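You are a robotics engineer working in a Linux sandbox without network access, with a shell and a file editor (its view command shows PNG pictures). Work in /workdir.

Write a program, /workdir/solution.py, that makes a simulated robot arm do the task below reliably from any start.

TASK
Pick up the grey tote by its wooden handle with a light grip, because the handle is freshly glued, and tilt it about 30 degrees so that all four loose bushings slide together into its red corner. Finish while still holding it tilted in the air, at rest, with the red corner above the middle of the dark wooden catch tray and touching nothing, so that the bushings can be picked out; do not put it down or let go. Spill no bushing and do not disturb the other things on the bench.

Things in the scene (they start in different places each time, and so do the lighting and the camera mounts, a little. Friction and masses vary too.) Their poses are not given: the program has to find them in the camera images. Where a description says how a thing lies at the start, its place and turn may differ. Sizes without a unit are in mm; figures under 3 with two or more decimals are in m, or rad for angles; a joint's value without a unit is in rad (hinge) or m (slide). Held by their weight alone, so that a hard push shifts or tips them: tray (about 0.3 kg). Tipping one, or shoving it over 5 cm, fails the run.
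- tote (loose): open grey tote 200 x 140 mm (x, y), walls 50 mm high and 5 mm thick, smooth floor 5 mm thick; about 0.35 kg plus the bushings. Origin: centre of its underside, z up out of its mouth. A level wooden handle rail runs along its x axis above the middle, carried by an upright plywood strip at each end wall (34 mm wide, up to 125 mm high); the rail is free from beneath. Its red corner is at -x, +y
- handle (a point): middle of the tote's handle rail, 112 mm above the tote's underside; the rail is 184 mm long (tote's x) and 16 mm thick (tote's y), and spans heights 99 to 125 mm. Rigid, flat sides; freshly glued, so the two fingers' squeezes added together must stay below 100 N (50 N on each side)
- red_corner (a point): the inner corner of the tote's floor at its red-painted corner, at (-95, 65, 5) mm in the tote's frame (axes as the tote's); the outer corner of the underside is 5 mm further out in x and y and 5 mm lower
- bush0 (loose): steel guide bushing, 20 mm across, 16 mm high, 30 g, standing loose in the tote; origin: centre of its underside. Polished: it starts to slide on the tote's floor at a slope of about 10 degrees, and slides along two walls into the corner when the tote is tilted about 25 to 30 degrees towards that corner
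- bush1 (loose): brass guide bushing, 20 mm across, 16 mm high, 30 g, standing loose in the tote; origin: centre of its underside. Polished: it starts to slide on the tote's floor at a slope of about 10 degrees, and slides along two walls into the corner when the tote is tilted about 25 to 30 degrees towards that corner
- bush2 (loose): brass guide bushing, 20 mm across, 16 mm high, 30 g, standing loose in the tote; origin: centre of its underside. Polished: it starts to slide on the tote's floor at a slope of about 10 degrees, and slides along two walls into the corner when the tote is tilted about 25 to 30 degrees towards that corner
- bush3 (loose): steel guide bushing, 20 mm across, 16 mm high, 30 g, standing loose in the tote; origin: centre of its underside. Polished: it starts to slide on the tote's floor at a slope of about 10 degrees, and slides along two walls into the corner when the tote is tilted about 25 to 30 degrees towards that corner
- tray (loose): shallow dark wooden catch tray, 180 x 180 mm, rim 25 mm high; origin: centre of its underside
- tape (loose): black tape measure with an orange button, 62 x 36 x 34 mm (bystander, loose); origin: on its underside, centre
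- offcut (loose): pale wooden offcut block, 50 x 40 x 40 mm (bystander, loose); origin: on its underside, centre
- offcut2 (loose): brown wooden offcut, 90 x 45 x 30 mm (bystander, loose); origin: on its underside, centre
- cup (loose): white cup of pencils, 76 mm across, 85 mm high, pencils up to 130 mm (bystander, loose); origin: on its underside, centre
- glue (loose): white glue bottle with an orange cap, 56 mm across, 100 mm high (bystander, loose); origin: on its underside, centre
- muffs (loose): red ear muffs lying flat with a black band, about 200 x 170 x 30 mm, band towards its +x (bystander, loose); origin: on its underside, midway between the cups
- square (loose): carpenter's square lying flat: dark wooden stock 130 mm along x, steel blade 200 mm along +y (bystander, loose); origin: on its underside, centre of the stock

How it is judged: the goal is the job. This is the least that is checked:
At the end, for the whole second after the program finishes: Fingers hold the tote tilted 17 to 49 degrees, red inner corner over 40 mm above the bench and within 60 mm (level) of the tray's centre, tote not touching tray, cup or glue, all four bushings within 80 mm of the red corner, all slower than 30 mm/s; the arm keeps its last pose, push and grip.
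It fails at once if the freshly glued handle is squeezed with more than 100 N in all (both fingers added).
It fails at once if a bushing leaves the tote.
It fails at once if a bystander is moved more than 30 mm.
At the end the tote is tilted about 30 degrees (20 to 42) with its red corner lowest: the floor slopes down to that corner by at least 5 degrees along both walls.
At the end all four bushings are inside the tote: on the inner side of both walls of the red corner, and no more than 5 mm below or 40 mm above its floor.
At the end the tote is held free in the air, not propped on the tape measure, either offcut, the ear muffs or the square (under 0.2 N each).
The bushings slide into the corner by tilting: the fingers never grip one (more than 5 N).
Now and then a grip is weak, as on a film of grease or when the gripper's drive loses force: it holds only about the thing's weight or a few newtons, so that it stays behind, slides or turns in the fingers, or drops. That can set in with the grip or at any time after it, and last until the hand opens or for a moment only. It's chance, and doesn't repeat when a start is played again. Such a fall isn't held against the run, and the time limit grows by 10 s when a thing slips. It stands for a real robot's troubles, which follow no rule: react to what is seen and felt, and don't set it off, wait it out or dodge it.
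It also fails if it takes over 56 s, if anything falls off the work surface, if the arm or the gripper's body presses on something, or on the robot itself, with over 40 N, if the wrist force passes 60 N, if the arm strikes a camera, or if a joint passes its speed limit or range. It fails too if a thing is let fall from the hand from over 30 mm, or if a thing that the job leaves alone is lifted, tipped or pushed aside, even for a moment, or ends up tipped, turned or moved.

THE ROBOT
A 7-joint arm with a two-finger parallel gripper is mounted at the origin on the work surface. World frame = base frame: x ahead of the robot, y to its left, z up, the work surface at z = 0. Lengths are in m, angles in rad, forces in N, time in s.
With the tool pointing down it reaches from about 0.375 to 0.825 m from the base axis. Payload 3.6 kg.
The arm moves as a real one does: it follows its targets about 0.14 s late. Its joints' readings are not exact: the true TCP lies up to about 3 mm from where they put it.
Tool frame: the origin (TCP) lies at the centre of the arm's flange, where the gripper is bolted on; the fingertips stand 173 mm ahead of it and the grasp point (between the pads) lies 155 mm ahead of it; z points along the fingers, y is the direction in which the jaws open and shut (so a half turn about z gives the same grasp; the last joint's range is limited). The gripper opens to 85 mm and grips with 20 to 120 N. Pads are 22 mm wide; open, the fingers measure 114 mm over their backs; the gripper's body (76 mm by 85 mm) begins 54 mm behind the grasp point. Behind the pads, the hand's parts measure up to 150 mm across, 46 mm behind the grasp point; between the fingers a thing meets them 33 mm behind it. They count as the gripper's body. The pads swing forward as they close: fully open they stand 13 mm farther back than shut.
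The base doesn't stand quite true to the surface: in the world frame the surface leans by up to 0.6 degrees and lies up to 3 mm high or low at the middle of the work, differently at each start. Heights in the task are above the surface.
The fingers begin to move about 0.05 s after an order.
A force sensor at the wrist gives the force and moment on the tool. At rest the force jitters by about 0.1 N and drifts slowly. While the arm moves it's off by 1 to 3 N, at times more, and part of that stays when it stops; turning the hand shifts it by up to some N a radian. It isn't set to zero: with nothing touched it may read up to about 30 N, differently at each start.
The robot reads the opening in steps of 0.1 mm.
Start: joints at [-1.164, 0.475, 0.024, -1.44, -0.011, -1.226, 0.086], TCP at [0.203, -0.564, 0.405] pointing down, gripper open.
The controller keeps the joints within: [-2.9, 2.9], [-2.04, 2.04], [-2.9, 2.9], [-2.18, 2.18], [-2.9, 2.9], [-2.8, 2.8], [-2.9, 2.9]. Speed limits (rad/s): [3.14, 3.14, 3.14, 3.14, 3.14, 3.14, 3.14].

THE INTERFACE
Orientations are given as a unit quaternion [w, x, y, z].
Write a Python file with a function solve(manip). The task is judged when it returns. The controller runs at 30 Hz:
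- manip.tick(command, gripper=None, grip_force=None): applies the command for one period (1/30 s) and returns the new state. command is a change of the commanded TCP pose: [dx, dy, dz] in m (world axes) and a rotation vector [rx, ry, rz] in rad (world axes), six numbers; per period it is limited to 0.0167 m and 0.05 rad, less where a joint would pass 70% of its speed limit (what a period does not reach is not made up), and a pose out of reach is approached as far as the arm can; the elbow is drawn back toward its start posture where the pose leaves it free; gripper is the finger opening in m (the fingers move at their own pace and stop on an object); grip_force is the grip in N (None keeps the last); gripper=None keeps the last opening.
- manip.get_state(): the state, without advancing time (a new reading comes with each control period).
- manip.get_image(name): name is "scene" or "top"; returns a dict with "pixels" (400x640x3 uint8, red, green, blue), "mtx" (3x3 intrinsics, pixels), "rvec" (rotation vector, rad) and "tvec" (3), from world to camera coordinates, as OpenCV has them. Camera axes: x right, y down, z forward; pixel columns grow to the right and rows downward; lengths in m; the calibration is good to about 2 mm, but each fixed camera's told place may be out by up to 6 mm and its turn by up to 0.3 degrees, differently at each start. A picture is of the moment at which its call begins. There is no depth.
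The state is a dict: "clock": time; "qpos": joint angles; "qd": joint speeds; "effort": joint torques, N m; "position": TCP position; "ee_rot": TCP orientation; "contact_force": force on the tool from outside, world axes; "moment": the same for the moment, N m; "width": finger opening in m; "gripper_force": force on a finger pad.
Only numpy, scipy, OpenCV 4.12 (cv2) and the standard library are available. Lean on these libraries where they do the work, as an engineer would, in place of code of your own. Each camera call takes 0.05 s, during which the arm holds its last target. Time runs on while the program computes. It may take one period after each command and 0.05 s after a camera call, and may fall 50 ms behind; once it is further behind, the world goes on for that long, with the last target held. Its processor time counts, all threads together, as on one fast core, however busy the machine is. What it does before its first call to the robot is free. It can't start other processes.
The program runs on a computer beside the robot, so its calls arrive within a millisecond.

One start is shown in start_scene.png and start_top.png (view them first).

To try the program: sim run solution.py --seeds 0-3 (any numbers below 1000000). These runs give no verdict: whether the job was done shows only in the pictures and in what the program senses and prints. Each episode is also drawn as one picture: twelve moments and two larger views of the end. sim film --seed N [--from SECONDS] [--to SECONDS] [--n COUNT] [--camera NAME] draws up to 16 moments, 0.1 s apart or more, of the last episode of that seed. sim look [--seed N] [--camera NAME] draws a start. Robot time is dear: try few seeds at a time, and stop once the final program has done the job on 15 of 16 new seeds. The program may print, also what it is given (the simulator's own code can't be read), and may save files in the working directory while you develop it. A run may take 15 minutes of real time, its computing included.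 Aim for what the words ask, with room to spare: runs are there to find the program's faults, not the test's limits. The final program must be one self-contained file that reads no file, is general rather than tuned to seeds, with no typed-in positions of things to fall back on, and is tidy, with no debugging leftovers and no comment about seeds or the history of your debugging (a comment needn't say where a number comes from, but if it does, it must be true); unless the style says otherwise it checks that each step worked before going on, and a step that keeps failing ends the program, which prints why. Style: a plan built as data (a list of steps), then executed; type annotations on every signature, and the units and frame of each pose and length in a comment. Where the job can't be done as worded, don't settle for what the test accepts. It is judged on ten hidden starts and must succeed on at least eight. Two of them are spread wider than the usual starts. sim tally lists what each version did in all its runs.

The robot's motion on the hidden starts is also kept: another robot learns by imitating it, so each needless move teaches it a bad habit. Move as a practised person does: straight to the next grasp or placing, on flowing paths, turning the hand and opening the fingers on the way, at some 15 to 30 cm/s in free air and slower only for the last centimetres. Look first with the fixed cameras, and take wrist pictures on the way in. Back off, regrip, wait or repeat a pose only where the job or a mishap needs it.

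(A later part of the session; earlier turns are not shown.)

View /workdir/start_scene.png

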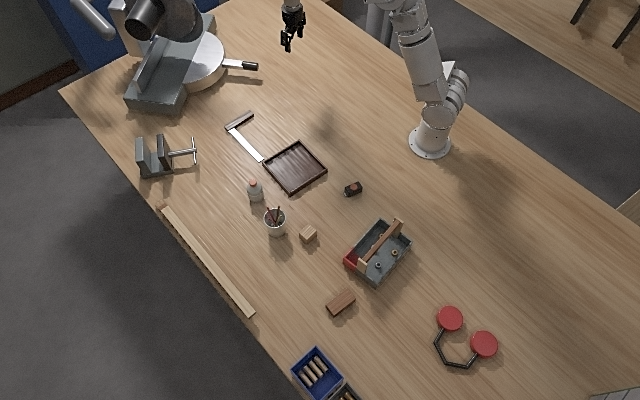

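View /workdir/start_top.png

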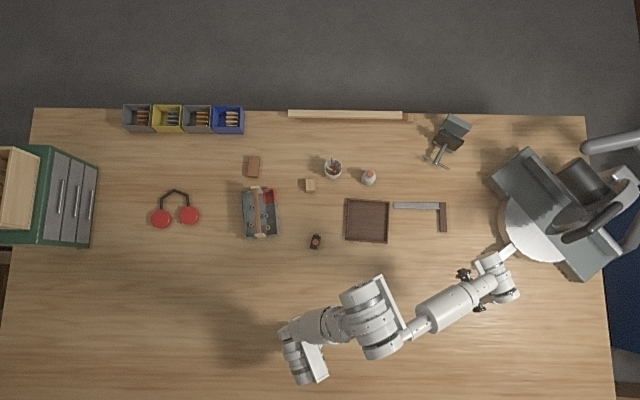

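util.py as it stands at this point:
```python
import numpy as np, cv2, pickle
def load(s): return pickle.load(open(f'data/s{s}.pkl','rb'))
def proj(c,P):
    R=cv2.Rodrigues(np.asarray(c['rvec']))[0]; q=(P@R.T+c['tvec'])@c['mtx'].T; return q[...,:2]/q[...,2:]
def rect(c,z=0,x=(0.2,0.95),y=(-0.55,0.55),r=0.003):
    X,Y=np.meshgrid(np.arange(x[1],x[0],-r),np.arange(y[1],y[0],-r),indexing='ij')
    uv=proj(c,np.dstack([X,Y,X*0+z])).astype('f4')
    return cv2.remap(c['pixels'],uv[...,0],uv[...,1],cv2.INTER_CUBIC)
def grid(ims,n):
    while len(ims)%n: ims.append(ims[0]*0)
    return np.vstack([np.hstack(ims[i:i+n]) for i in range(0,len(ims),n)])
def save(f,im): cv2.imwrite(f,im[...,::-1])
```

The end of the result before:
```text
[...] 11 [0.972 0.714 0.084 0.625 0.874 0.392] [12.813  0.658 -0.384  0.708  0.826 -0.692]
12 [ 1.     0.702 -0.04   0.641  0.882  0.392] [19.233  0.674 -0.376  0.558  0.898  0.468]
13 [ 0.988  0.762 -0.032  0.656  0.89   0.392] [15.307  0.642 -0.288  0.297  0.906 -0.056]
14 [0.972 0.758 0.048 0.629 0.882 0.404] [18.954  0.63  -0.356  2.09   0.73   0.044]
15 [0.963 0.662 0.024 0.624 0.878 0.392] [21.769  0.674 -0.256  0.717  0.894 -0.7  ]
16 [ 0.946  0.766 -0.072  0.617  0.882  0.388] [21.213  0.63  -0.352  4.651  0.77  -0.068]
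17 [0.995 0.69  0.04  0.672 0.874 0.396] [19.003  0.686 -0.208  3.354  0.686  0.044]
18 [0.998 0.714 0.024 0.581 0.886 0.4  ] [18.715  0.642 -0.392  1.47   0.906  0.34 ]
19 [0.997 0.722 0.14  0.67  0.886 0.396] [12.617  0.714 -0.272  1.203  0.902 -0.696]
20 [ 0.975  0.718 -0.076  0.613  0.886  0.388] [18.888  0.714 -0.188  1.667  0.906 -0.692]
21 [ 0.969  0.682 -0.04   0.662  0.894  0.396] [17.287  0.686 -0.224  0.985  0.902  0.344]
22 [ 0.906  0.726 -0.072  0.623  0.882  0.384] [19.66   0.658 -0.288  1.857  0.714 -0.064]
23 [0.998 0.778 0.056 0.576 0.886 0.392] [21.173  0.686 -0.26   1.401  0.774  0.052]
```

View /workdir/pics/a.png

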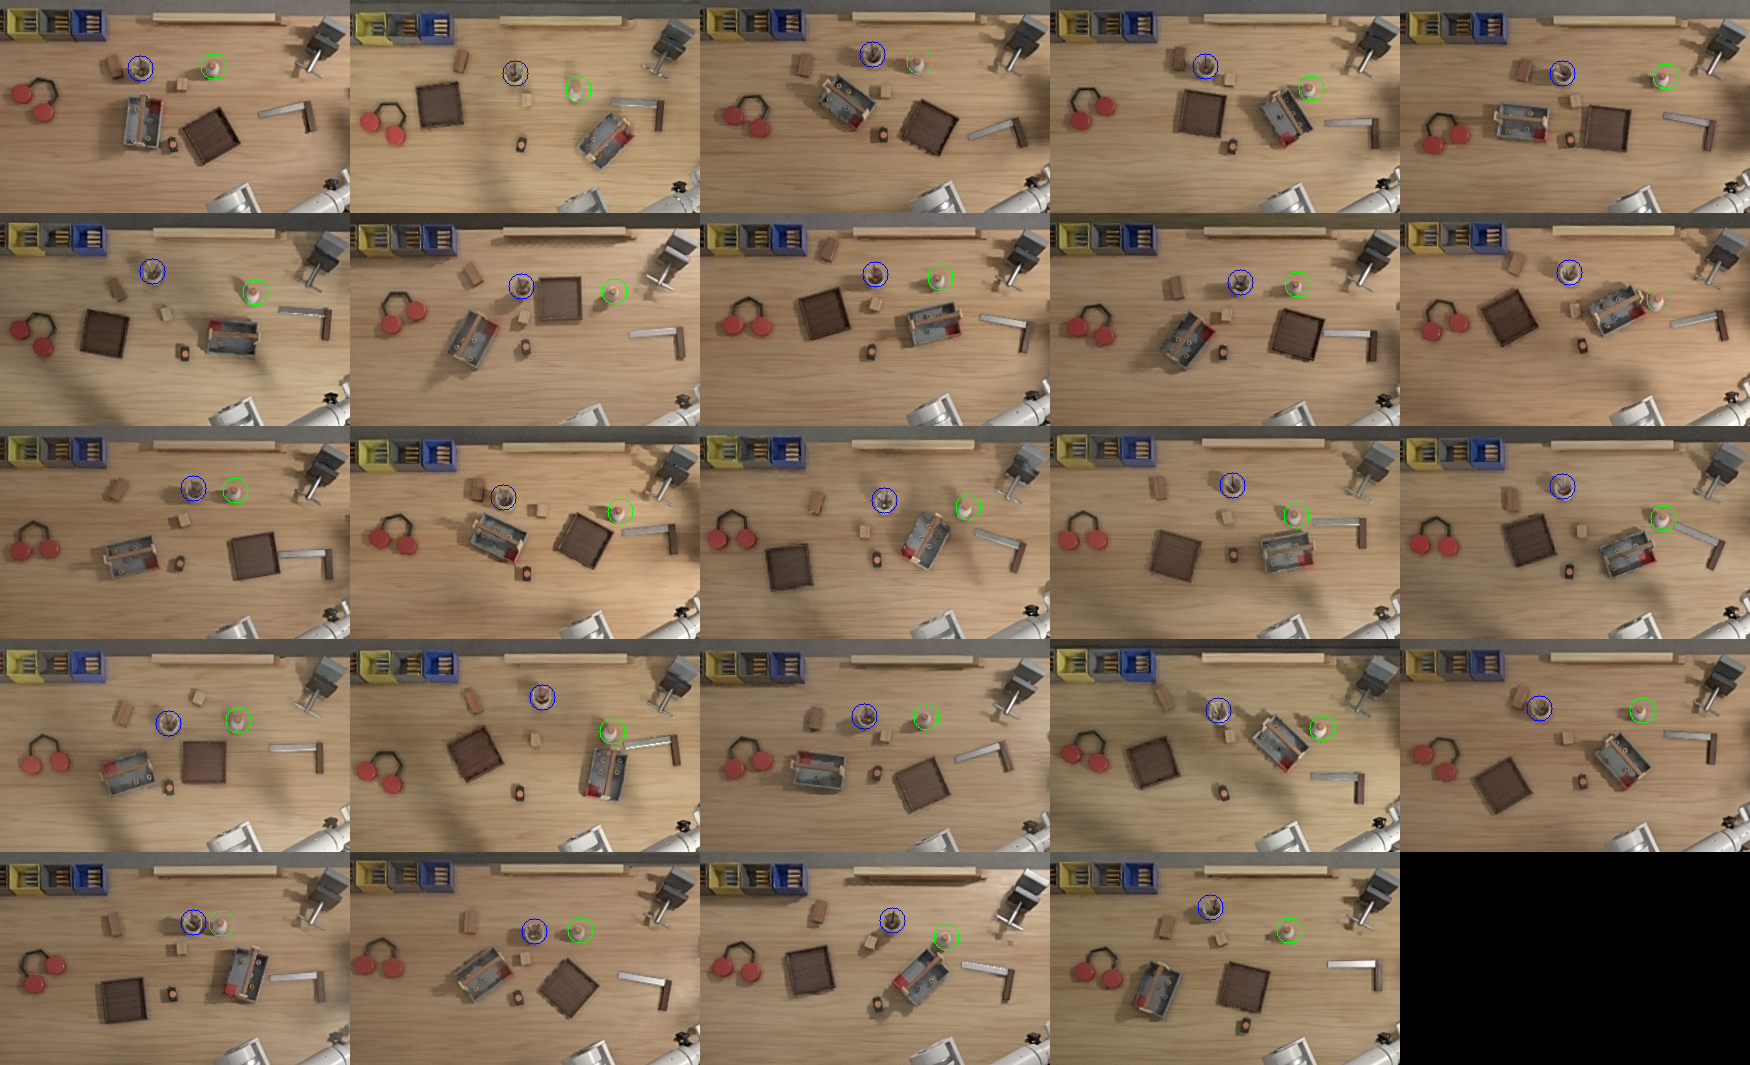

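```bash
cd /workdir; cat > solution.py <<'E'
"""Pick up the tote by its handle and hold it tilted, red corner lowest, over the catch tray.

The cameras locate the things, the plan is built as a list of Steps, and each step is run and
checked. A failed check raises a Mishap, for which a new list of steps is planned.

Units are m, rad, s and N unless a comment says otherwise. Frames:
  world: the robot's base, z up, the bench at z = 0
  tote:  centre of its underside, x along the handle, z out of its mouth
  tool:  the TCP, z along the fingers, y along the jaws' travel
"""
from collections import deque
from enum import Enum, IntEnum
from itertools import product
from typing import Any, Callable, NamedTuple, Optional, Sequence

import cv2
import numpy as np
from numpy.typing import ArrayLike
from scipy.ndimage import convolve1d
from scipy.spatial import ConvexHull
from scipy.spatial.transform import Rotation, Slerp

Array = np.ndarray

# The tote (m, tote frame)
HANDLE = np.array([0.0, 0.0, 0.112])
GRIP_POINT = np.array([0.008, 0.0, 0.109])       # on the rail, off centre to balance the tilted load
RED_CORNER = np.array([-0.095, 0.065, 0.005])
TILT_AXIS = np.array([-1.0, -1.0, 0.0]) / np.sqrt(2)   # unit vector: both walls slope alike
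UNDERSIDE = np.array(list(product(np.linspace(-0.1, 0.1, 21), np.linspace(-0.07, 0.07, 15), [0.0])))

# The robot
PERIOD = 1 / 30                                  # s
PADS = np.array([0.0, 0.0, 0.155])               # m, tool frame: the grasp point
WRIST = np.array([0.0, 0.0, -0.143])             # m, tool frame: where the last two axes cross
SHOULDER = np.array([0.0, 0.0, 0.248])           # m, world
EASY_REACH = (0.47, 0.82)                        # m from shoulder to wrist
EASY_ROLL = 2.3                                  # rad, last joint
INNER_RADIUS = 0.45                              # m from the base axis; routes bend round it
FOOT_RADIUS, FOOT_HEIGHT = 0.083, 0.005          # m, world: upper edge of the base's round foot

# The job
UP = np.array([0.0, 0.0, 1.0])
TILT = np.radians(31.0)
STEEP_TILT = np.radians(39.0)                    # frees a bushing that lags behind
GRIP_FORCE = 30.0                                # N on each pad; the handle stands 50
OPEN, SHUT = 0.06, 0.0                           # m between the pads
HOVER = 0.065                                    # m above the grasp, where the descent begins
LOW_THINGS, TALL_THINGS = 0.04, 0.13             # m above the bench: offcut, pencils
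CLEARANCE = 0.032                                # m kept between the tote and other things
LOOKOUT_HEIGHT = 0.42                            # m, world: TCP height while out of the cameras' way
FAST, LIFTING, SLOW = 0.27, 0.16, 0.09           # m/s
HAND_SPIN, TOTE_SPIN = 1.1, 0.5                  # rad/s
BLEND_TICKS = 19                                 # periods over which corners and starts are rounded
MAX_MISHAPS = 6


class Pose(NamedTuple):
    """A frame within a parent frame: position p (m) and rotation r."""
    p: Array
    r: Rotation

    def apply(self, points: ArrayLike) -> Array:
        """Points (m) of this frame, in the parent frame."""
        return np.asarray(points) @ self.r.as_matrix().T + self.p

    def inv(self) -> "Pose":
        return Pose(-self.r.inv().apply(self.p), self.r.inv())

    def moved(self, shift: ArrayLike) -> "Pose":
        """This pose shifted (m, parent frame)."""
        return Pose(self.p + shift, self.r)

    def __matmul__(self, other: "Pose") -> "Pose":
        return Pose(self.apply(other.p), self.r * other.r)


class Trouble(Enum):
    WEAK = "the grip did not take"
    LOST = "the tote left the fingers"
    MISPLACED = "the tote is not where it was expected"
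    ASKEW = "the tote hangs off its goal"
    SLIPPING = "the tote is slipping in the fingers"
    STRAY = "a bushing has not reached the red corner"


class Mishap(Exception):
    """A step went wrong in a way that a new plan may put right."""

    def __init__(self, trouble: Trouble) -> None:
        super().__init__(trouble.value)
        self.trouble = trouble


class Failure(Exception):
    """The job cannot go on."""


def about_z(angle: float) -> Rotation:
    return Rotation.from_rotvec(angle * UP)


def bearing(vector: Array) -> float:
    """Direction (rad) of a world vector, seen from above."""
    return float(np.arctan2(vector[1], vector[0]))


def wrap(angle: float) -> float:
    return (angle + np.pi) % (2 * np.pi) - np.pi


def split_yaw(rotation: Rotation) -> tuple[float, Array]:
    """A rotation as a yaw (rad) and a lean (rotation vector, rad, in the yawed frame)."""
    _, _, z, w = rotation.as_quat()
    yaw = wrap(2 * np.arctan2(z, w))
    return yaw, (about_z(-yaw) * rotation).as_rotvec()


def circle(angles: Array) -> Array:
    """Level unit vectors at the given angles (rad)."""
    return np.stack([np.cos(angles), np.sin(angles), np.zeros_like(angles)], axis=-1)


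# ---------------------------------------------------------------------------------- cameras

COLOUR_BLUR = 2.0                                # px: the cameras blur colour more than brightness
CELL = 0.005                                     # m: pitch of the map of the bench
MAP = np.stack(np.meshgrid(np.arange(0.1, 1.0, CELL), np.arange(-0.75, 0.75, CELL), [0.0],
                           indexing="ij"), axis=-1)[:, :, 0]    # m, world: the map's cells


class View:
    """One picture and its calibration, corrected by an offset (m, world)."""

    def __init__(self, image: dict[str, Any], offset: Array) -> None:
        self.matrix = np.asarray(image["mtx"])
        self.camera = Pose(np.ravel(image["tvec"]), Rotation.from_rotvec(np.ravel(image["rvec"])))
        self.correct(offset)
        red, green, self.blue = cv2.split(np.asarray(image["pixels"], np.float32))
        self.luma = 0.299 * red + 0.587 * green + 0.114 * self.blue
        self.chroma = np.dstack([red - self.blue, red - green])
        self.tint = self.chroma / (cv2.GaussianBlur(self.luma, (0, 0), COLOUR_BLUR)[..., None] + 4)

    def correct(self, offset: Array) -> None:
        """Allow for things appearing shifted by offset (m, world)."""
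        self.camera = self.camera @ Pose(offset, Rotation.identity())   # world in the camera frame
        self.eye = self.camera.inv().p                                  # m, world

    def project(self, points: Array) -> Array:
        """Pixels (column, row) of points (m, world)."""
        rays = self.camera.apply(points) @ self.matrix.T
        return rays[..., :2] / rays[..., 2:]

    def sample(self, layer: Array, points: Array) -> Array:
        """A picture-sized layer's values at a 2-D array of points (m, world)."""
        return cv2.remap(layer, self.project(points).astype(np.float32), None, cv2.INTER_LINEAR,
                         borderMode=cv2.BORDER_REPLICATE)

    def tint_map(self, height: float) -> tuple[Array, Array]:
        """Warmth (grey 0, bench 1) and redness (bench 0) over the map at a height (m, world)."""
        tint = self.sample(self.tint, MAP + height * UP)
        bench = np.median(tint[::4, ::4], axis=(0, 1))
        return tint[..., 0] / bench[0], tint[..., 1] - bench[1]


def foot_offset(view: View) -> Optional[Array]:
    """Where the robot's foot appears (m, world), which is the camera's error; None if unseen."""
    near_edge = circle(bearing(view.eye) + np.radians(np.linspace(-105, 105, 60)))
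    span = np.arange(-0.022, 0.0225, 0.001)
    offsets = np.array(list(product(span, span, [0.0])))
    centres, paleness = offsets[:, None] + FOOT_HEIGHT * UP, np.log(view.blue + 8)
    inside, outside = (view.sample(paleness, centres + (FOOT_RADIUS + step) * near_edge)
                       for step in (-0.003, 0.003))
    contrast = (inside - outside).mean(axis=1)
    return offsets[contrast.argmax()] if contrast.max() > 0.2 else None


def peak(score: Array) -> tuple[float, Array]:
    """The best score on the map and its place (m, world)."""
    cell = np.unravel_index(score.argmax(), score.shape)
    return float(score[cell]), MAP[cell]


def match_shape(layers: Array, shape: Callable[[Array, Array], Array], yaws: Array) -> tuple[float, Pose]:
    """Best correlation with the map of shape(x, y) (m, its own frame), and its pose (world)."""
    half = round(0.145 / CELL)
    a, b = np.mgrid[-half:half + 1, -half:half + 1] * CELL
    matches = []
    for yaw in yaws:
        template = shape(a * np.cos(yaw) + b * np.sin(yaw), b * np.cos(yaw) - a * np.sin(yaw))
        scores = cv2.matchTemplate(np.float32(layers), np.float32(template), cv2.TM_CCOEFF_NORMED)
        score, place = peak(np.pad(scores, half))
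        matches.append((score, Pose(place, about_z(yaw))))
    return max(matches, key=lambda match: match[0])


def spot_tote(top: View) -> Pose:
    """Rough pose of the tote (world): a grey rectangle with one red corner."""
    def shape(x: Array, y: Array) -> Array:
        inside = (abs(x) < 0.1) & (abs(y) < 0.07)
        red = inside & (x < -0.045) & (y > 0.018)
        return np.dstack([(inside & ~red) * np.where(abs(y) < 0.02, 0.5, 1.0), red])

    warmth, redness = top.tint_map(0.03)
    layers = np.clip(np.dstack([(0.8 - warmth) / 0.6, (redness - 0.1) / 0.3]), 0, 1)
    score, pose = match_shape(layers, shape, np.radians(np.arange(0, 360, 12)))
    if score < 0.55:
        raise Failure("the tote cannot be seen standing on the bench")
    return pose


def find_tray(top: View) -> Optional[Array]:
    """Centre of the tray's underside (m, world): a dark brown square. None if unseen."""
    warmth, redness = top.tint_map(0.02)
    light = np.log(top.sample(top.luma, MAP + 0.02 * UP) + 4)
    bench = cv2.morphologyEx(cv2.blur(light, (3, 3)), cv2.MORPH_CLOSE, np.ones((49, 49), np.uint8))
    dark_wood = np.clip((bench - light - 0.1) / 0.4, 0, 1) * (warmth > 0.45) * (redness < 0.4)
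    score, pose = match_shape(dark_wood, lambda x, y: np.maximum(abs(x), abs(y)) < 0.091,
                              np.radians(np.arange(0, 90, 6)))
    return pose.p if score > 0.6 else None


class Obstacle(NamedTuple):
    """An upright cylinder on the bench: centre, radius and height (m, world)."""
    centre: Array
    radius: float
    height: float


def find_obstacles(views: Sequence[View], tote: Pose) -> list[Obstacle]:
    """What the tote (pose in the world) must pass over. A tall thing not found may be anywhere."""
    def shifted(layer: Array, step: Array) -> Array:
        """The map layer's values a step (m, world) away from each cell."""
        shift = np.float32([[1, 0, -step[1] / CELL], [0, 1, -step[0] / CELL]])
        return cv2.warpAffine(layer, shift, layer.shape[::-1], borderMode=cv2.BORDER_REPLICATE)

    spokes = circle(np.arange(16) * np.pi / 8)
    caps, rims = [], []
    for view in views:
        orange = cv2.blur(view.sample(view.chroma, MAP + 0.097 * UP)[..., 1], (3, 3))
        surround = np.max([shifted(orange, 0.025 * spoke) for spoke in spokes], axis=0)
        caps.append(cv2.dilate(orange - surround, None))
        warmth = np.clip(view.tint_map(0.075)[0], 0.4, 1.05)
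        rims += [np.clip((shifted(warmth, 0.056 * spoke) - shifted(warmth, 0.031 * spoke)) / 0.2, -1, 1)
                 for spoke in spokes]
    free = (abs(tote.inv().apply(MAP)[..., :2]) > [0.115, 0.085]).any(axis=-1)
    glue_score, glue = peak(np.min(caps, axis=0) * free)
    cup_score, cup = peak(np.mean(rims, axis=0) * free * (np.linalg.norm(MAP - glue, axis=-1) > 0.06))
    if glue_score < 8 or cup_score < 0.78:
        return [Obstacle(np.zeros(3), np.inf, TALL_THINGS)]
    return [Obstacle(np.zeros(3), np.inf, LOW_THINGS), Obstacle(glue, 0.028, 0.1),
            Obstacle(cup, 0.045, TALL_THINGS)]


# ---------------------------------------------------------------------------------- tote model

class Paint(IntEnum):
    """Kinds of surface; each has its own colour in a picture."""
    BACKGROUND, FLOOR, INNER, OUTER, RIM, RED_FLOOR, RED_INNER, RED_OUTER, RAIL, PLYWOOD = range(10)


def tote_faces() -> tuple[Array, Array, Array]:
    """Corners (m, tote frame), normals and paints of the faces, in drawing order from above."""
    boxes = [  # low corner, high corner (mm, tote frame), faces drawn, paint
        ((-95, -65, 0), (95, 65, 5), "+z", Paint.FLOOR),
        ((-95, 17, 0), (-47, 65, 5), "+z", Paint.RED_FLOOR),
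        ((-100, -65, 5), (-95, 65, 50), "+x", Paint.INNER),
        ((95, -65, 5), (100, 65, 50), "-x", Paint.INNER),
        ((-95, -70, 5), (95, -65, 50), "+y", Paint.INNER),
        ((-95, 65, 5), (95, 70, 50), "-y", Paint.INNER),
        ((-100, 20, 5), (-95, 65, 50), "+x", Paint.RED_INNER),
        ((-95, 65, 5), (-50, 70, 50), "-y", Paint.RED_INNER),
        ((-100, -17, 5), (-92, 17, 125), "+x", Paint.PLYWOOD),
        ((92, -17, 5), (100, 17, 125), "-x", Paint.PLYWOOD),
        ((-100, -70, 0), (100, 70, 50), "-x +x -y +y", Paint.OUTER),
        ((-100, -70, 0), (-95, 70, 50), "+z", Paint.RIM),
        ((95, -70, 0), (100, 70, 50), "+z", Paint.RIM),
        ((-100, -70, 0), (100, -65, 50), "+z", Paint.RIM),
        ((-100, 65, 0), (100, 70, 50), "+z", Paint.RIM),
        ((-100, 20, 0), (-95, 70, 50), "-x +z", Paint.RED_OUTER),
        ((-100, 65, 0), (-50, 70, 50), "+y +z", Paint.RED_OUTER),
        ((-92, -8, 99), (92, 8, 125), "-y +y +z", Paint.RAIL),
        ((-100, -17, 5), (-92, 17, 125), "-x +z", Paint.PLYWOOD),
        ((92, -17, 5), (100, 17, 125), "+x +z", Paint.PLYWOOD),
        ((-100, -17, 50), (-92, 17, 125), "-y +y", Paint.PLYWOOD),
        ((92, -17, 50), (100, 17, 125), "-y +y", Paint.PLYWOOD),
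    ]
    corners, normals, paints = [], [], []
    for low, high, faces, paint in boxes:
        for sign, name in faces.split():
            axis, spans = "xyz".index(name), list(zip(low, high))
            spans[axis] = (spans[axis][sign == "+"],)
            corners.append(np.array(list(product(*spans)))[[0, 1, 3, 2]] / 1000)
            normals.append(np.eye(3)[axis] * (1 if sign == "+" else -1))
            paints.append(paint)
    return np.array(corners), np.array(normals), np.array(paints)


CORNERS, NORMALS, PAINTS = tote_faces()

# How far a fit may stray from its guess: shift (m) and turn about the handle (rad), tote axes.
ON_BENCH = np.array([0.03, 0.03, 0.0, 0.0, 0.0, 0.3])
SHIFT_ONLY = np.array([0.03, 0.03, 0.0, 0.0, 0.0, 0.0])
FALLEN = np.array([0.05, 0.05, 0.03, 0.4, 0.4, 0.4])
IN_HAND = np.array([0.004, 0.002, 0.006, 0.015, 0.3, 0.015])


class Window:
    """The part of a view round the tote, in which the model is drawn and compared."""
    FINE = 3    # model pixels along one picture pixel

    def __init__(self, view: View, tote: Pose, occluders: Sequence[Array] = ()) -> None:
        """tote: rough pose (world); occluders: corners (m, world) of convex things in front."""
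        self.view = view
        pixels = view.project(tote.apply(CORNERS.reshape(-1, 3)))
        self.origin = np.maximum(pixels.min(axis=0) - 10, 0).astype(int)
        end = (pixels.max(axis=0) + 11).astype(int)
        self.area = np.s_[self.origin[1]:end[1], self.origin[0]:end[0]]
        self.luma = view.luma[self.area]
        self.clear = np.ones(view.luma.shape, np.uint8)
        for corners in occluders:
            cv2.fillConvexPoly(self.clear, cv2.convexHull(np.int32(view.project(corners).round())), 0)
        self.used = cv2.erode(self.clear, None, iterations=2)[self.area] > 0
        self.chroma = view.chroma[self.area][self.used]
        index = np.arange(self.luma.size).reshape(self.luma.shape)
        self.bins = np.kron(index, np.ones((self.FINE, self.FINE), int)) * len(Paint)

    def coverage(self, tote: Pose) -> Array:
        """Share of each paint in each pixel, for a tote pose (world)."""
        facing = ((tote.inv().apply(self.view.eye) - CORNERS[:, 0]) * NORMALS).sum(axis=1) > 0
        pixels = (self.view.project(tote.apply(CORNERS[facing])) - self.origin + 0.5) * self.FINE - 0.5
        canvas = np.zeros(self.bins.shape, np.uint8)
        for face, paint in zip(np.int32((pixels * 16).round()), PAINTS[facing]):
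            cv2.fillConvexPoly(canvas, face, int(paint), cv2.LINE_8, 4)
        counts = np.bincount((self.bins + canvas).ravel(), minlength=self.luma.size * len(Paint))
        return np.float32(counts).reshape(*self.luma.shape, -1) / self.FINE ** 2

    def shading(self, tote: Pose) -> Array:
        """Blurred brightness of each paint in each used pixel; times the tints it gives chroma."""
        return cv2.GaussianBlur(self.coverage(tote) * self.luma[..., None], (11, 11), COLOUR_BLUR)[self.used]

    def compare(self, shading: Array) -> tuple[Array, Array, Array]:
        """The paints' best tints, the chroma they leave unexplained, and robust pixel weights."""
        weights = np.ones((len(shading), 1))
        for _ in range(2):
            weighted = (shading * weights ** 2).T
            tints = np.linalg.solve(weighted @ shading + 1e3 * np.eye(len(Paint)), weighted @ self.chroma)
            errors = self.chroma - shading @ tints
            weights = (1 + (errors ** 2).sum(axis=1, keepdims=True) / 64) ** -0.5
        return tints, errors, weights

    def misfit(self, tote: Pose) -> float:
        """Unexplained chroma with the tote at a pose (world), as a share of that with no tote."""
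        shading = self.shading(tote)
        bare = np.zeros_like(shading)
        bare[:, Paint.BACKGROUND] = shading.sum(axis=1)
        near = shading[:, Paint.BACKGROUND] < 0.999 * bare[:, Paint.BACKGROUND]
        if near.sum() < 300:
            return 1.0
        with_tote, without = (np.log(self.compare(each)[2][near]).sum() for each in (shading, bare))
        return float(with_tote / without)

    def stray_contrast(self, tote: Pose) -> float:
        """Contrast of the most bushing-like dark hole in sight away from the red corner."""
        x, y = np.mgrid[-0.086:0.087:0.002, -0.056:0.057:0.002]
        tops = np.dstack([x, y, np.full_like(x, 0.021)])          # m, tote frame
        inside = np.zeros(self.clear.shape, np.float32)
        inside[self.area] = self.coverage(tote)[..., [Paint.FLOOR, Paint.INNER]].sum(axis=-1)
        in_sight = self.view.sample(cv2.erode(inside * self.clear, None), tote.apply(tops)) > 0.95
        away = np.linalg.norm((tops - RED_CORNER)[..., :2], axis=-1) > 0.09
        light = np.log(self.view.luma + 15)
        ring = [self.view.sample(light, tote.apply(tops + 0.0075 * spoke))
                for spoke in circle(np.arange(8) * np.pi / 4)]
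        contrast = np.sort(ring, axis=0)[1] - self.view.sample(light, tote.apply(tops))
        return float(contrast[in_sight & away].max(initial=0.0))


def nudged(tote: Pose, change: Array) -> Pose:
    """A tote pose (world) after a shift (m) and a turn about the handle (rad), in tote axes."""
    turn = Rotation.from_rotvec(change[3:])
    return tote @ Pose(change[:3] + HANDLE - turn.apply(HANDLE), turn)


def fit_tote(windows: Sequence[Window], guess: Pose, freedom: Array) -> Pose:
    """The tote pose (world) near guess that best explains the pictures, by robust Gauss-Newton."""
    probes = np.diag([0.002] * 3 + [0.02] * 3)[freedom > 0]       # m and rad: finite differences
    prior = np.diag(40 * probes.sum(axis=1) / freedom[freedom > 0])
    amounts = np.zeros(len(probes))
    for _ in range(14):
        change = amounts @ probes
        slopes, residuals = [prior], [-prior @ amounts]
        for window in windows:
            shading = window.shading(nudged(guess, change))
            tints, errors, weights = window.compare(shading)
            slopes.append(np.column_stack([
                ((window.shading(nudged(guess, change + probe)) - shading) @ tints * weights).ravel()
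                for probe in probes]))
            residuals.append((errors * weights).ravel())
        step = np.linalg.lstsq(np.vstack(slopes), np.hstack(residuals), rcond=None)[0]
        amounts += step
        if abs(step).max() < 0.07:
            break
    return nudged(guess, amounts @ probes)


# ---------------------------------------------------------------------------------- motion

class Waypoint(NamedTuple):
    """A TCP pose (world) and the speed (m/s) and spin (rad/s) allowed on the way to it."""
    pose: Pose
    speed: float
    spin: float = HAND_SPIN


class Arm:
    """Follows paths, and keeps the latest state and the commanded TCP pose (world)."""

    def __init__(self, manip: Any) -> None:
        self.manip = manip
        self.state = manip.get_state()
        self.target = self.pose()
        self.command = np.zeros(6)      # m and rad in the last period, world axes
        self.opening = OPEN

    def pose(self) -> Pose:
        """The measured TCP pose (world)."""
        return Pose(np.array(self.state["position"]), Rotation.from_quat(self.state["ee_rot"], scalar_first=True))

    def tick(self, command: ArrayLike = (0.0,) * 6) -> None:
        """Change the commanded pose (m and rad, world axes) over one period."""
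        self.command = np.asarray(command)
        self.target = Pose(self.target.p + self.command[:3], Rotation.from_rotvec(self.command[3:]) * self.target.r)
        self.state = self.manip.tick(self.command, gripper=self.opening, grip_force=GRIP_FORCE)

    def follow(self, path: Sequence[Waypoint], guard: Callable[[], None]) -> bool:
        """Flow through the waypoints, calling guard each period. False if a contact stopped it."""
        poses, times = [self.target], [0.0]
        for pose, speed, spin in path:
            times.append(times[-1] + max(np.linalg.norm(pose.p - poses[-1].p) / speed,
                                         (pose.r * poses[-1].r.inv()).magnitude() / spin, 1e-4))
            poses.append(pose)
        lead = BLEND_TICKS // 2
        clock = np.clip(np.arange(1 - lead, times[-1] / PERIOD + lead + 1) * PERIOD, 0, times[-1])
        places = np.column_stack([np.interp(clock, times, axis) for axis in np.array([q.p for q in poses]).T])
        turns = Slerp(times, Rotation.concatenate([q.r for q in poses]))(clock).as_quat()
        turns[1:] *= np.cumprod(np.sign((turns[1:] * turns[:-1]).sum(axis=1)))[:, None]
        kernel = np.hanning(BLEND_TICKS + 2)[1:-1]
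        forces = deque([self.state["contact_force"]], maxlen=15)
        for row in convolve1d(np.hstack([places, turns]), kernel / kernel.sum(), axis=0, mode="nearest"):
            turn = Rotation.from_quat(row[3:]) * self.target.r.inv()
            self.tick(np.r_[row[:3] - self.target.p, turn.as_rotvec()])
            forces.append(self.state["contact_force"])
            if np.linalg.norm(np.subtract(forces[-1], forces[0])) > 15:
                self.give_way()
                return False
            guard()
        if np.linalg.norm(self.pose().p - self.target.p) > 0.02:
            raise Failure("the arm cannot reach its goal")
        return True

    def give_way(self) -> None:
        """Take back the part of the command that the arm has not yet followed."""
        back = self.pose().p - self.target.p
        count = int(np.linalg.norm(back) / 0.015) + 1
        for _ in range(count):
            self.tick(np.r_[back / count, 0, 0, 0])
        self.tick()

    def brake(self) -> None:
        while abs(self.command).max() > 3e-4:
            self.tick(0.6 * self.command)

    def outline(self) -> list[Array]:
        """Corners (m, world) of boxes round the fingers, the gripper's body and the wrist."""
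        tool, gap = self.pose(), self.state["width"] / 2
        wrist = tool @ Pose(WRIST, about_z(np.pi - self.state["qpos"][6]))
        boxes = [  # frame, low corner, high corner (m, in that frame)
            (tool, (-0.012, -0.015 - gap, 0.125), (0.012, 0.015 + gap, 0.174)),
            (tool, (-0.02, -0.045 - gap, 0.06), (0.02, 0.045 + gap, 0.135)),
            (tool, (-0.04, -0.045, 0.0), (0.04, 0.045, 0.09)),
            (wrist, (-0.035, -0.035, 0.0), (0.035, 0.035, 0.143)),
            (wrist, (-0.047, -0.04, -0.047), (0.047, 0.145, 0.047))]
        return [frame.apply(list(product(*zip(low, high)))) for frame, low, high in boxes]


def route(start: Array, end: Array, shares: Array) -> Array:
    """Points (m, world) at shares of the way: straight, or bowed just enough round the base."""
    line = start + shares[:, None] * (end - start)
    radii = np.interp(shares, [0, 1], [np.hypot(*start[:2]), np.hypot(*end[:2])])
    arc = radii[:, None] * circle(np.interp(shares, [0, 1], [bearing(start), bearing(end)])) + line * UP
    for bow in np.linspace(0, 1, 10, endpoint=False):
        points = line + bow * (arc - line)
        if np.hypot(*points[:, :2].T).min() > min(INNER_RADIUS, radii.min()) - 0.002:
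            return points
    return arc


def rise_needed(tote: Pose, obstacles: Sequence[Obstacle]) -> float:
    """How far (m) the tote must rise from a pose (world) to clear everything; negative if it does."""
    points = tote.apply(UNDERSIDE)
    heights = [np.where(np.hypot(*(points - centre)[:, :2].T) < radius + CLEARANCE, height, 0.0)
               for centre, radius, height in obstacles]
    return float((np.max(heights, axis=0) + CLEARANCE - points[:, 2]).max())


def tote_flight(start: Pose, end: Pose, obstacles: Sequence[Obstacle]) -> list[Pose]:
    """Tote poses (world) on a low arch from above start to above end, level away from its ends."""
    shares = np.linspace(0, 1, 31)
    handles = route(start.apply(HANDLE), end.apply(HANDLE), shares)
    (yaw_from, lean_from), (yaw_to, lean_to) = split_yaw(start.r), split_yaw(end.r)
    leaning = 0.17 / max(np.linalg.norm(handles[-1] - handles[0]), 0.17)    # share of the way
    poses = []
    for share, handle in zip(shares, handles):
        lean = lean_from * max(0, 1 - share / leaning) + lean_to * max(0, 1 - (1 - share) / leaning)
        turn = about_z(yaw_from + share * wrap(yaw_to - yaw_from)) * Rotation.from_rotvec(lean)
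        poses.append(Pose(handle - turn.apply(HANDLE), turn))
    rises = np.array([rise_needed(pose, obstacles) for pose in poses])
    rises[[0, -1]] = np.maximum(rises[[0, -1]], 0)
    lowest = handles[:, 2] + rises
    hull = ConvexHull(np.vstack([np.column_stack([shares, lowest]), [0.5, -1.0]]))
    arch = np.sort(hull.vertices)[:-1]
    heights = np.interp(shares, shares[arch], lowest[arch])
    return [pose.moved(rise * UP) for pose, rise in zip(poses, heights - handles[:, 2])]


# ---------------------------------------------------------------------------------- the job

class Job:
    """What is known of the bench and the tote, and the checks that keep it up to date."""

    def __init__(self, manip: Any) -> None:
        self.manip = manip
        self.arm = Arm(manip)
        self.parked = self.arm.target                       # TCP pose (world) clear of both views
        self.offsets = {"top": np.zeros(3), "scene": np.zeros(3)}   # m, world: the cameras' errors
        top, scene = self.look("top"), self.look("scene")
        self.home = self.calibrate_on_tote(top, scene)      # tote pose (world): a free place for it
        self.rest = self.home                               # tote pose (world) when last at rest
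        self.hold = Pose(np.zeros(3), Rotation.identity())  # TCP pose in the tote frame, once planned
        self.goal_yaw = 0.0                                 # rad, world: the tilted tote's yaw
        self.tray = find_tray(top)                          # m, world
        if self.tray is None:
            raise Failure("the tray cannot be seen")
        self.obstacles = find_obstacles([top, scene], self.home)
        self.done = False

    def look(self, camera: str) -> View:
        return View(self.manip.get_image(camera), self.offsets[camera])

    def calibrate_on_tote(self, top: View, scene: View) -> Pose:
        """The tote's pose (world). Both cameras are corrected to agree on it."""
        views = {"top": top, "scene": scene}
        guess = spot_tote(top)
        in_top = fit_tote([Window(top, guess)], guess, ON_BENCH)
        seen = {"top": in_top.p, "scene": fit_tote([Window(scene, in_top)], in_top, SHIFT_ONLY).p}
        error = foot_offset(scene)
        if error is None:
            place = (seen["scene"] + seen["top"]) / 2
        else:
            place = 0.8 * (seen["scene"] - error) + 0.2 * seen["top"]
        for name, view in views.items():
            self.offsets[name] = seen[name] - place
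            view.correct(self.offsets[name])
        guess = Pose(place, in_top.r)
        return fit_tote([Window(view, guess) for view in views.values()], guess, ON_BENCH)

    def goal(self, yaw: float, tilt: float = TILT) -> Pose:
        """The tilted tote's pose (world) with its red corner as low over the tray as is safe."""
        turn = about_z(yaw) * Rotation.from_rotvec(tilt * TILT_AXIS)
        pose = Pose(self.tray - turn.apply(RED_CORNER), turn)
        return pose.moved(rise_needed(pose, self.obstacles) * UP)

    def held_tote(self) -> Pose:
        """The pose (world) at which the hand is believed to hold the tote."""
        return self.arm.target @ self.hold.inv()

    def squeezing(self) -> bool:
        return self.arm.state["gripper_force"] > 0.5 * GRIP_FORCE

    def check_gripped(self) -> None:
        """The fingers come to rest on the rail's flat sides and squeeze."""
        firm = 0
        for _ in range(24):
            self.arm.tick()
            on_rail = 0.012 < self.arm.state["width"] < 0.02
            firm = firm + 1 if on_rail and self.squeezing() else 0
            if firm == 2:
                return
        raise Mishap(Trouble.WEAK if on_rail else Trouble.MISPLACED)

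    def check_held(self) -> None:
        if self.arm.state["width"] < 0.009:
            raise Mishap(Trouble.LOST)

    def check_open(self) -> None:
        for _ in range(45):
            if self.arm.state["width"] > OPEN - 0.005:
                return
            self.arm.tick()
        raise Failure("the fingers do not open")

    def check_in_place(self) -> None:
        """The fingers are open and the tote stands level at its last place on the bench."""
        self.check_open()
        window = Window(self.look("scene"), self.rest, self.arm.outline())
        tote = fit_tote([window], self.rest, ON_BENCH)
        if window.misfit(tote) > 0.5 or np.linalg.norm(tote.p - self.home.p) > 0.012:
            raise Mishap(Trouble.MISPLACED)
        self.rest = tote

    def find_fallen_tote(self) -> None:
        """Locate the tote afresh, allowing for it leaning on something."""
        top, scene = self.look("top"), self.look("scene")
        tote = spot_tote(top)
        for _ in range(2):
            windows = [Window(view, tote, self.arm.outline()) for view in (top, scene)]
            tote = fit_tote(windows, tote, FALLEN)
        if min(window.misfit(tote) for window in windows) > 0.5 or tote.r.apply(UP)[2] < np.cos(0.7):
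            raise Failure("the tote is not standing so that its handle can be grasped")
        self.rest = tote

    def wait_until_still(self) -> bool:
        """Whether the wrist moment steadies, which it does once nothing slides any more."""
        moments = deque(maxlen=14)
        for _ in range(90):
            self.arm.tick()
            self.check_held()
            moments.append(self.arm.state["moment"])
            if len(moments) == moments.maxlen and np.std(moments, axis=0).max() < 0.012:   # N m
                return True
        return False

    def check_goal(self) -> None:
        """The tote hangs firmly, tilted over the tray, and no bushing shows outside the corner."""
        still = self.wait_until_still()
        expected = self.held_tote()
        window = Window(self.look("scene"), expected, self.arm.outline())
        swings = [nudged(expected, np.array([0, 0, 0, 0, angle, 0])) for angle in np.linspace(-0.45, 0.45, 7)]
        tote = fit_tote([window], min(swings, key=window.misfit), IN_HAND)
        stray = window.stray_contrast(tote) > 0.45
        self.arm.tick()
        self.check_held()
        if window.misfit(tote) > 0.7:
            raise Failure("the tote is in the hand, but the camera cannot confirm its pose")
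        self.hold = tote.inv() @ self.arm.target
        if not still or not self.squeezing() or (self.hold.apply(PADS) - GRIP_POINT)[2] > 0.015:
            raise Mishap(Trouble.SLIPPING)
        lean_error = np.linalg.norm(split_yaw(tote.r)[1] - TILT * TILT_AXIS)
        corner_error = np.linalg.norm(tote.apply(RED_CORNER) - self.goal(self.goal_yaw).apply(RED_CORNER))
        if lean_error > np.radians(6) or corner_error > 0.02:
            raise Mishap(Trouble.ASKEW)
        if stray:
            raise Mishap(Trouble.STRAY)
        self.done = True


# ---------------------------------------------------------------------------------- plans

def nothing() -> None:
    """Stands in where a step has no guard or no check beyond arriving."""


class Step(NamedTuple):
    name: str
    opening: float                          # m between the pads, ordered as the step begins
    path: Sequence[Waypoint] = ()           # TCP waypoints (world); arrival is always checked
    guard: Callable[[], None] = nothing     # run every period on the way
    check: Callable[[], None] = nothing     # run at the end
    may_touch: bool = False                 # whether a contact is a proper end of the path


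def choose_grasp(job: Job) -> tuple[Pose, float]:
    """The TCP pose (tote frame) and the tote's final yaw (rad, world) that need least turning,
    keep the joints well within range and leave the tilted tote in the scene camera's sight."""
    now, rest_yaw = job.arm.target, split_yaw(job.rest.r)[0]
    goals = [(swing, job.goal(rest_yaw + swing)) for swing in np.radians(np.arange(-150, 151, 10))]
    options = []
    for axis, (swing, goal) in product("xy", goals):
        down = Rotation.from_euler(axis, np.pi)
        hold = Pose(GRIP_POINT - down.apply(PADS), down)
        grasp, end = job.rest @ hold, goal @ hold
        turn = split_yaw(grasp.r * now.r.inv())[0]
        roll_at_grasp = job.arm.state["qpos"][6] + bearing(grasp.p) - bearing(now.p) - turn
        roll_at_end = roll_at_grasp + bearing(end.apply(WRIST)) - bearing(grasp.p) - swing
        reach = np.linalg.norm(end.apply(WRIST) - SHOULDER)
        sight = goal.inv().apply(job.scene_eye)
        cost = (0.3 * abs(turn) + abs(swing)
                + 20 * max(0, abs(roll_at_grasp) - EASY_ROLL, abs(roll_at_end) - EASY_ROLL)
                + 200 * abs(reach - np.clip(reach, *EASY_REACH))
                + 6 * max(0, np.radians(18) - np.arccos(sight[2] / np.linalg.norm(sight))))
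        options.append((cost, hold, rest_yaw + swing))
    return min(options, key=lambda option: option[0])[1:]


def carry_path(job: Job, start: Pose, end: Pose) -> list[Waypoint]:
    """TCP waypoints that lift the tote from start and carry it to above end (tote poses, world)."""
    lifted, *onward = (pose @ job.hold for pose in tote_flight(start, end, job.obstacles))
    return [Waypoint(lifted, LIFTING, TOTE_SPIN)] + [Waypoint(pose, FAST, TOTE_SPIN) for pose in onward]


def plan_job(job: Job) -> list[Step]:
    """From an open hand and a tote at rest to the end of the job."""
    job.hold, job.goal_yaw = choose_grasp(job)
    now, grasp = job.arm.target, job.rest @ job.hold
    path = [Waypoint(grasp, SLOW)]
    if np.hypot(*grasp.inv().apply(now.p)[:2]) > 0.015:
        shares = np.linspace(0, 1, 13)
        points = route(now.p, grasp.apply(-HOVER * UP), shares)
        turns = Slerp([0, 1], Rotation.concatenate([now.r, grasp.r]))(shares)
        path = [Waypoint(Pose(point, turn), FAST) for point, turn in zip(points, turns)] + path
    return [Step("reach for the handle", OPEN, path),
            Step("grip the handle", SHUT, check=job.check_gripped),
            Step("lift, carry and tilt", SHUT, carry_path(job, job.rest, job.goal(job.goal_yaw)),
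                 job.check_held, job.check_goal)]


def plan_recovery(job: Job, trouble: Trouble, repeated: bool) -> list[Step]:
    """Steps that either finish the job or end with an open hand and the tote located at rest."""
    now, goal = job.arm.target, job.goal(job.goal_yaw)
    let_go = Step("open the fingers", OPEN, check=job.check_in_place)
    if trouble is Trouble.STRAY:
        if repeated:
            raise Failure(f"{trouble.value}, even after a steeper tilt")
        path = [Waypoint(pose @ job.hold, SLOW, 0.2) for pose in (job.goal(job.goal_yaw, STEEP_TILT), goal)]
        return [Step("tilt further and back", SHUT, path, job.check_held, job.check_goal)]
    if trouble is Trouble.ASKEW and not repeated:
        return [Step("correct the pose", SHUT, carry_path(job, job.held_tote(), goal), job.check_held, job.check_goal)]
    if trouble in (Trouble.ASKEW, Trouble.SLIPPING):
        down = job.home @ job.hold
        path = carry_path(job, job.held_tote(), job.home)
        path += [Waypoint(down.moved(0.025 * UP), LIFTING), Waypoint(down.moved(0.003 * UP), 0.04)]
        return [Step("set the tote down for a fresh grip", SHUT, path, job.check_held, may_touch=True), let_go]
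    if trouble is not Trouble.MISPLACED and np.hypot(*(now.p - job.home.p)[:2]) < 0.08:
        return [let_go]
    raised = Pose(np.r_[now.p[:2], max(now.p[2], LOOKOUT_HEIGHT)], now.r)
    aside = 0.55 * circle(np.array(max(bearing(now.p) - 0.7, bearing(job.parked.p)))) + LOOKOUT_HEIGHT * UP
    upright = Rotation.align_vectors(-UP, now.r.apply(UP))[0] * now.r
    return [Step("clear the view and look again", OPEN, [Waypoint(raised, FAST), Waypoint(Pose(aside, upright), FAST)],
                 check=job.find_fallen_tote)]


def run_step(arm: Arm, step: Step) -> None:
    arm.opening = step.opening
    if step.path and not arm.follow(step.path, step.guard) and not step.may_touch:
        raise Mishap(Trouble.ASKEW if step.opening == SHUT else Trouble.MISPLACED)
    step.check()


def execute(job: Job) -> None:
    """Run the plan step by step, planning anew after a mishap."""
    plan: list[Step] = []
    troubles: list[Trouble] = []
    while not job.done:
        step, *plan = plan or plan_job(job)
        try:
            run_step(job.arm, step)
        except Mishap as mishap:
            job.arm.brake()
            print(f"{job.arm.state['clock']:.1f} s, {step.name}: {mishap}")
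            if len(troubles) == MAX_MISHAPS:
                raise Failure(f"too many mishaps, the last in '{step.name}': {mishap}") from mishap
            plan = plan_recovery(job, mishap.trouble, repeated=troubles[-1:] == [mishap.trouble])
            troubles.append(mishap.trouble)


def solve(manip: Any) -> None:
    cv2.setNumThreads(1)
    try:
        job = Job(manip)
        execute(job)
    except Failure as failure:
        print(f"Stopped: {failure}")
        return
    tote = job.held_tote()
    corner = 1000 * (tote.apply(RED_CORNER) - job.tray)     # mm from the tray's centre, world axes
    print(f"Done: tilted {np.degrees(np.arccos(tote.r.apply(UP)[2])):.0f} degrees, red corner "
          f"{corner[2]:.0f} mm above the bench and {np.hypot(*corner[:2]):.0f} mm from the tray's middle")
E
python3 - <<'E'
s=open('/workdir/solution.py').read()
s=s.replace("        self.rest = self.home      ","        self.scene_eye = scene.eye                          # m, world\n        self.rest = self.home      ")
open('/workdir/solution.py','w').write(s)
E
cat > off.py <<'E'
# offline: perception + planning on saved pictures, with an ideal arm driven by the fitted kinematics
import solution as S, time, sys
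from solution import *; from util import load,pickle
np.set_printoptions(precision=3,suppress=True,linewidth=220)
ax=np.array([[0,0,1],[0,1,0],[0,0,1],[0,-1,0],[0,0,1],[0,-1,0],[0,0,1.]])
off=np.array([[0,0,0],[0,.0709,.2478],[0,0,0],[0,-.0607,.4887],[0,0,0],[0,-.0558,.396],[0,0,.1431]])
def fk(q):
    R=np.eye(3);p=np.zeros(3);A=[];P=[]
    for i in range(7): p=p+R@off[i]; A.append(R@ax[i]);P.append(p); R=R@cv2.Rodrigues(ax[i]*q[i])[0]
    A=np.array(A); return p,Rotation.from_matrix(R)*about_z(np.pi),np.vstack([np.cross(A,p-np.array(P)).T,A.T])
class Fake:
    def __init__(s,d):
        s.d=d; s.s=dict(d['state']); s.q0=s.s['qpos'].copy(); s.Q=[]; s.C=[]; s.P=[]
    def get_state(s): return s.s
    def get_image(s,n): return s.d[n]
    def tick(s,c,gripper,grip_force):
        p=s.s['position']+c[:3]; r=Rotation.from_rotvec(c[3:])*Rotation.from_quat(s.s['ee_rot'],scalar_first=True); q=s.s['qpos'].copy(); q[2]*=.95
        for _ in range(2):
            a,b,J=fk(q); q=q+np.linalg.pinv(J)@np.r_[p-a,(r*b.inv()).as_rotvec()]
        s.s=dict(s.s,position=p,ee_rot=r.as_quat(scalar_first=True),qpos=q); s.Q.append(q); s.C.append(c); s.P.append(Pose(p,r)); return s.s
def dry(j,m):
    plan=plan_job(j); j.arm.follow(plan[0].path,nothing); n=len(m.P); j.arm.follow(plan[2].path,nothing)
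    Q=np.array(m.Q); C=np.array(m.C); T=[p@j.hold.inv() for p in m.P[n:]]; U=np.array([t.apply(UNDERSIDE) for t in T])
    gap=[np.hypot(np.maximum(np.hypot(*(U-o.centre).T[:2]).T-o.radius,0),np.maximum(U[...,2]-o.height,0)).min(1) for o in j.obstacles[1:]]
    low=np.linalg.norm((U-U[0])[...,:2],axis=2).max(1)[U[...,2].min(1)<.045].max()
    return dict(T=round(len(Q)/30,1),swing=round(np.degrees(wrap(j.goal_yaw-split_yaw(j.rest.r)[0]))),q=np.array([Q[:,3].min(),Q[:,3].max(),Q[:,5].max(),abs(Q[:,6]).max(),abs(np.diff(Q,axis=0)).max()*30]),acc=round(float(np.linalg.norm(np.diff(C[:,:3],axis=0),axis=1).max()*900),2),z=np.array([U[...,2].min(1).max(),U[-1,:,2].min(),low]),gap=np.array([[g[0],g.min()] for g in gap]).ravel())
if __name__=='__main__':
  for s in range(24):
    m=Fake(load(s)); t=time.process_time(); j=Job(m); t=time.process_time()-t
    W=[Window(j.look(n),j.home) for n in ('top','scene')]; j.find_fallen_tote(); e=j.home.inv()@j.rest; j.rest=j.home
    print(s,'t%.2f'%t,np.array([w.misfit(j.home) for w in W]+[W[1].stray_contrast(j.home)]).round(2),'6dof',((e.apply(HANDLE)-HANDLE)*1e3).round(),np.degrees(e.r.as_rotvec()).round(),*dry(j,m).values())
E
OPENBLAS_NUM_THREADS=1 python3 off.py
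```

```text
0 t0.27 [0.12 0.11 0.82] 6dof [1. 0. 1.] [-0.  1. -0.] 6.8 0 [-1.936 -1.44  -0.816  0.533  0.722] 0.86 [0.088 0.072 0.001] [0.213 0.163 0.067 0.067]
1 t0.25 [0.11 0.2  1.12] 6dof [ 1. -1. -1.] [1. 1. 1.] 6.9 0 [-1.764 -1.411 -0.851  1.302  0.568] 0.81 [0.16  0.072 0.001] [0.128 0.038 0.334 0.041]
2 t0.24 [0.15 0.15 1.05] 6dof [3. 0. 2.] [-1.  1. -0.] 7.0 0 [-1.918 -1.44  -0.586  1.699  1.004] 0.87 [0.091 0.072 0.001] [0.199 0.077 0.091 0.047]
3 t0.23 [0.14 0.18 0.9 ] 6dof [ 3. -1. -1.] [ 1.  2. -0.] 6.1 0 [-1.858 -1.44  -0.564  0.876  0.897] 0.81 [0.145 0.096 0.001] [0.036 0.036 0.221 0.037]
4 t0.25 [0.12 0.11 0.66] 6dof [ 1. -1. -0.] [1. 1. 0.] 7.3 0 [-1.91  -1.44  -0.794  2.211  1.079] 0.87 [0.09  0.072 0.001] [0.457 0.191 0.092 0.046]
5 t0.24 [0.09 0.25 0.87] 6dof [ 1.  1. -1.] [-1.  1. -0.] 6.4 20 [-1.737 -1.155 -0.877  1.973  0.759] 0.89 [0.099 0.072 0.001] [0.077 0.076 0.248 0.122]
6 t0.25 [0.1  0.13 0.84] 6dof [ 1. -0.  0.] [ 0.  0. -0.] 7.5 0 [-1.918 -0.984 -0.844  1.088  0.547] 0.83 [0.166 0.122 0.001] [0.459 0.19  0.129 0.034]
7 t0.23 [0.09 0.19 0.74] 6dof [1. 0. 0.] [-0.  1. -0.] 6.6 0 [-1.631 -1.4   -0.712  1.607  0.568] 0.81 [0.16  0.072 0.001] [0.062 0.043 0.144 0.035]
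8 t0.26 [0.13 0.16 0.84] 6dof [-0. -1.  0.] [ 1. -0. -0.] 7.4 0 [-1.928 -1.316 -0.807  1.147  0.747] 0.88 [0.096 0.072 0.001] [0.346 0.105 0.167 0.058]
9 t0.26 [0.17 0.25 0.98] 6dof [ 0. -1. -1.] [2. 0. 0.] 6.9 0 [-1.657 -1.394 -0.795  1.463  0.509] 0.82 [0.162 0.072 0.001] [0.033 0.033 0.096 0.032]
10 t0.25 [0.11 0.11 0.78] 6dof [-2.  0. -1.] [-0. -1. -0.] 7.6 0 [-1.939 -1.444 -0.805  1.854  0.832] 0.89 [0.098 0.072 0.001] [0.349 0.11  0.2   0.124]
11 t0.27 [0.16 0.14 0.92] 6dof [ 2.  0. -1.] [-1.  1.  0.] 7.2 0 [-1.924 -1.444 -0.741  2.321  0.903] 1.0 [0.162 0.072 0.   ] [0.351 0.058 0.038 0.028]
12 t0.25 [0.13 0.2  0.75] 6dof [0. 0. 0.] [-0.  0. -0.] 6.8 0 [-1.685 -1.44  -0.909  1.538  0.727] 0.81 [0.161 0.072 0.001] [0.063 0.063 0.111 0.032]
13 t0.23 [0.12 0.27 1.13] 6dof [ 2. -0.  1.] [ 0.  1. -0.] 6.6 0 [-1.95  -1.44  -0.564  1.695  0.62 ] 0.96 [0.131 0.072 0.   ] [0.033 0.03  0.191 0.129]
14 t0.24 [0.11 0.39 0.61] 6dof [-0. -0.  0.] [ 0. -0.  0.] 6.3 0 [-1.795 -1.44  -0.748  1.454  0.561] 0.89 [0.098 0.072 0.001] [0.055 0.055 0.225 0.067]
15 t0.24 [0.1  0.14 1.04] 6dof [-0. -0.  0.] [-0. -0.  0.] 7.4 30 [-1.949 -1.44  -0.795  1.793  0.915] 0.82 [0.162 0.072 0.001] [0.363 0.041 0.088 0.035]
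16 t0.24 [0.18 0.3  0.73] 6dof [ 1.  0. -1.] [-1.  0. -0.] 6.3 0 [-1.699 -1.44  -0.886  1.075  0.704] 0.9 [0.101 0.072 0.001] [0.043 0.036 0.245 0.069]
17 t0.23 [0.09 0.08 1.05] 6dof [ 3.  0. -2.] [-0.  2. -0.] 7.8 -20 [-1.923 -1.44  -0.826  2.236  0.765] 0.89 [0.098 0.072 0.001] [0.326 0.174 0.121 0.092]
18 t0.23 [0.13 0.23 0.75] 6dof [ 2. -0. -1.] [ 0.  2. -0.] 7.0 0 [-1.799 -1.435 -0.565  1.052  0.893] 0.81 [0.162 0.072 0.001] [0.049 0.049 0.126 0.03 ]
19 t0.24 [0.13 0.18 1.22] 6dof [ 1. -0. -3.] [ 0.  1. -0.] 6.6 0 [-1.996 -1.44  -0.64   0.961  1.106] 0.89 [0.1   0.072 0.001] [0.081 0.081 0.235 0.068]
20 t0.25 [0.15 0.21 0.86] 6dof [-2.  1.  0.] [-0. -1.  0.] 6.3 0 [-1.927 -1.44  -0.917  1.377  0.969] 0.89 [0.099 0.072 0.001] [0.075 0.06  0.156 0.068]
21 t0.27 [0.12 0.11 0.9 ] 6dof [-0. -0. -1.] [ 1. -0.  0.] 7.1 0 [-1.933 -1.44  -0.833  1.42   0.924] 0.87 [0.091 0.072 0.001] [0.288 0.126 0.117 0.036]
22 t0.25 [0.1  0.16 0.6 ] 6dof [ 3.  0. -1.] [-1.  2. -0.] 6.3 0 [-1.761 -1.302 -0.853  1.557  0.665] 0.88 [0.096 0.072 0.001] [0.045 0.045 0.123 0.037]
23 t0.27 [0.1  0.12 0.78] 6dof [-0.  0. -0.] [-1. -0. -0.] 7.7 0 [-2.    -1.44  -0.812  1.097  0.677] 0.88 [0.095 0.072 0.001] [0.441 0.103 0.234 0.121]
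```

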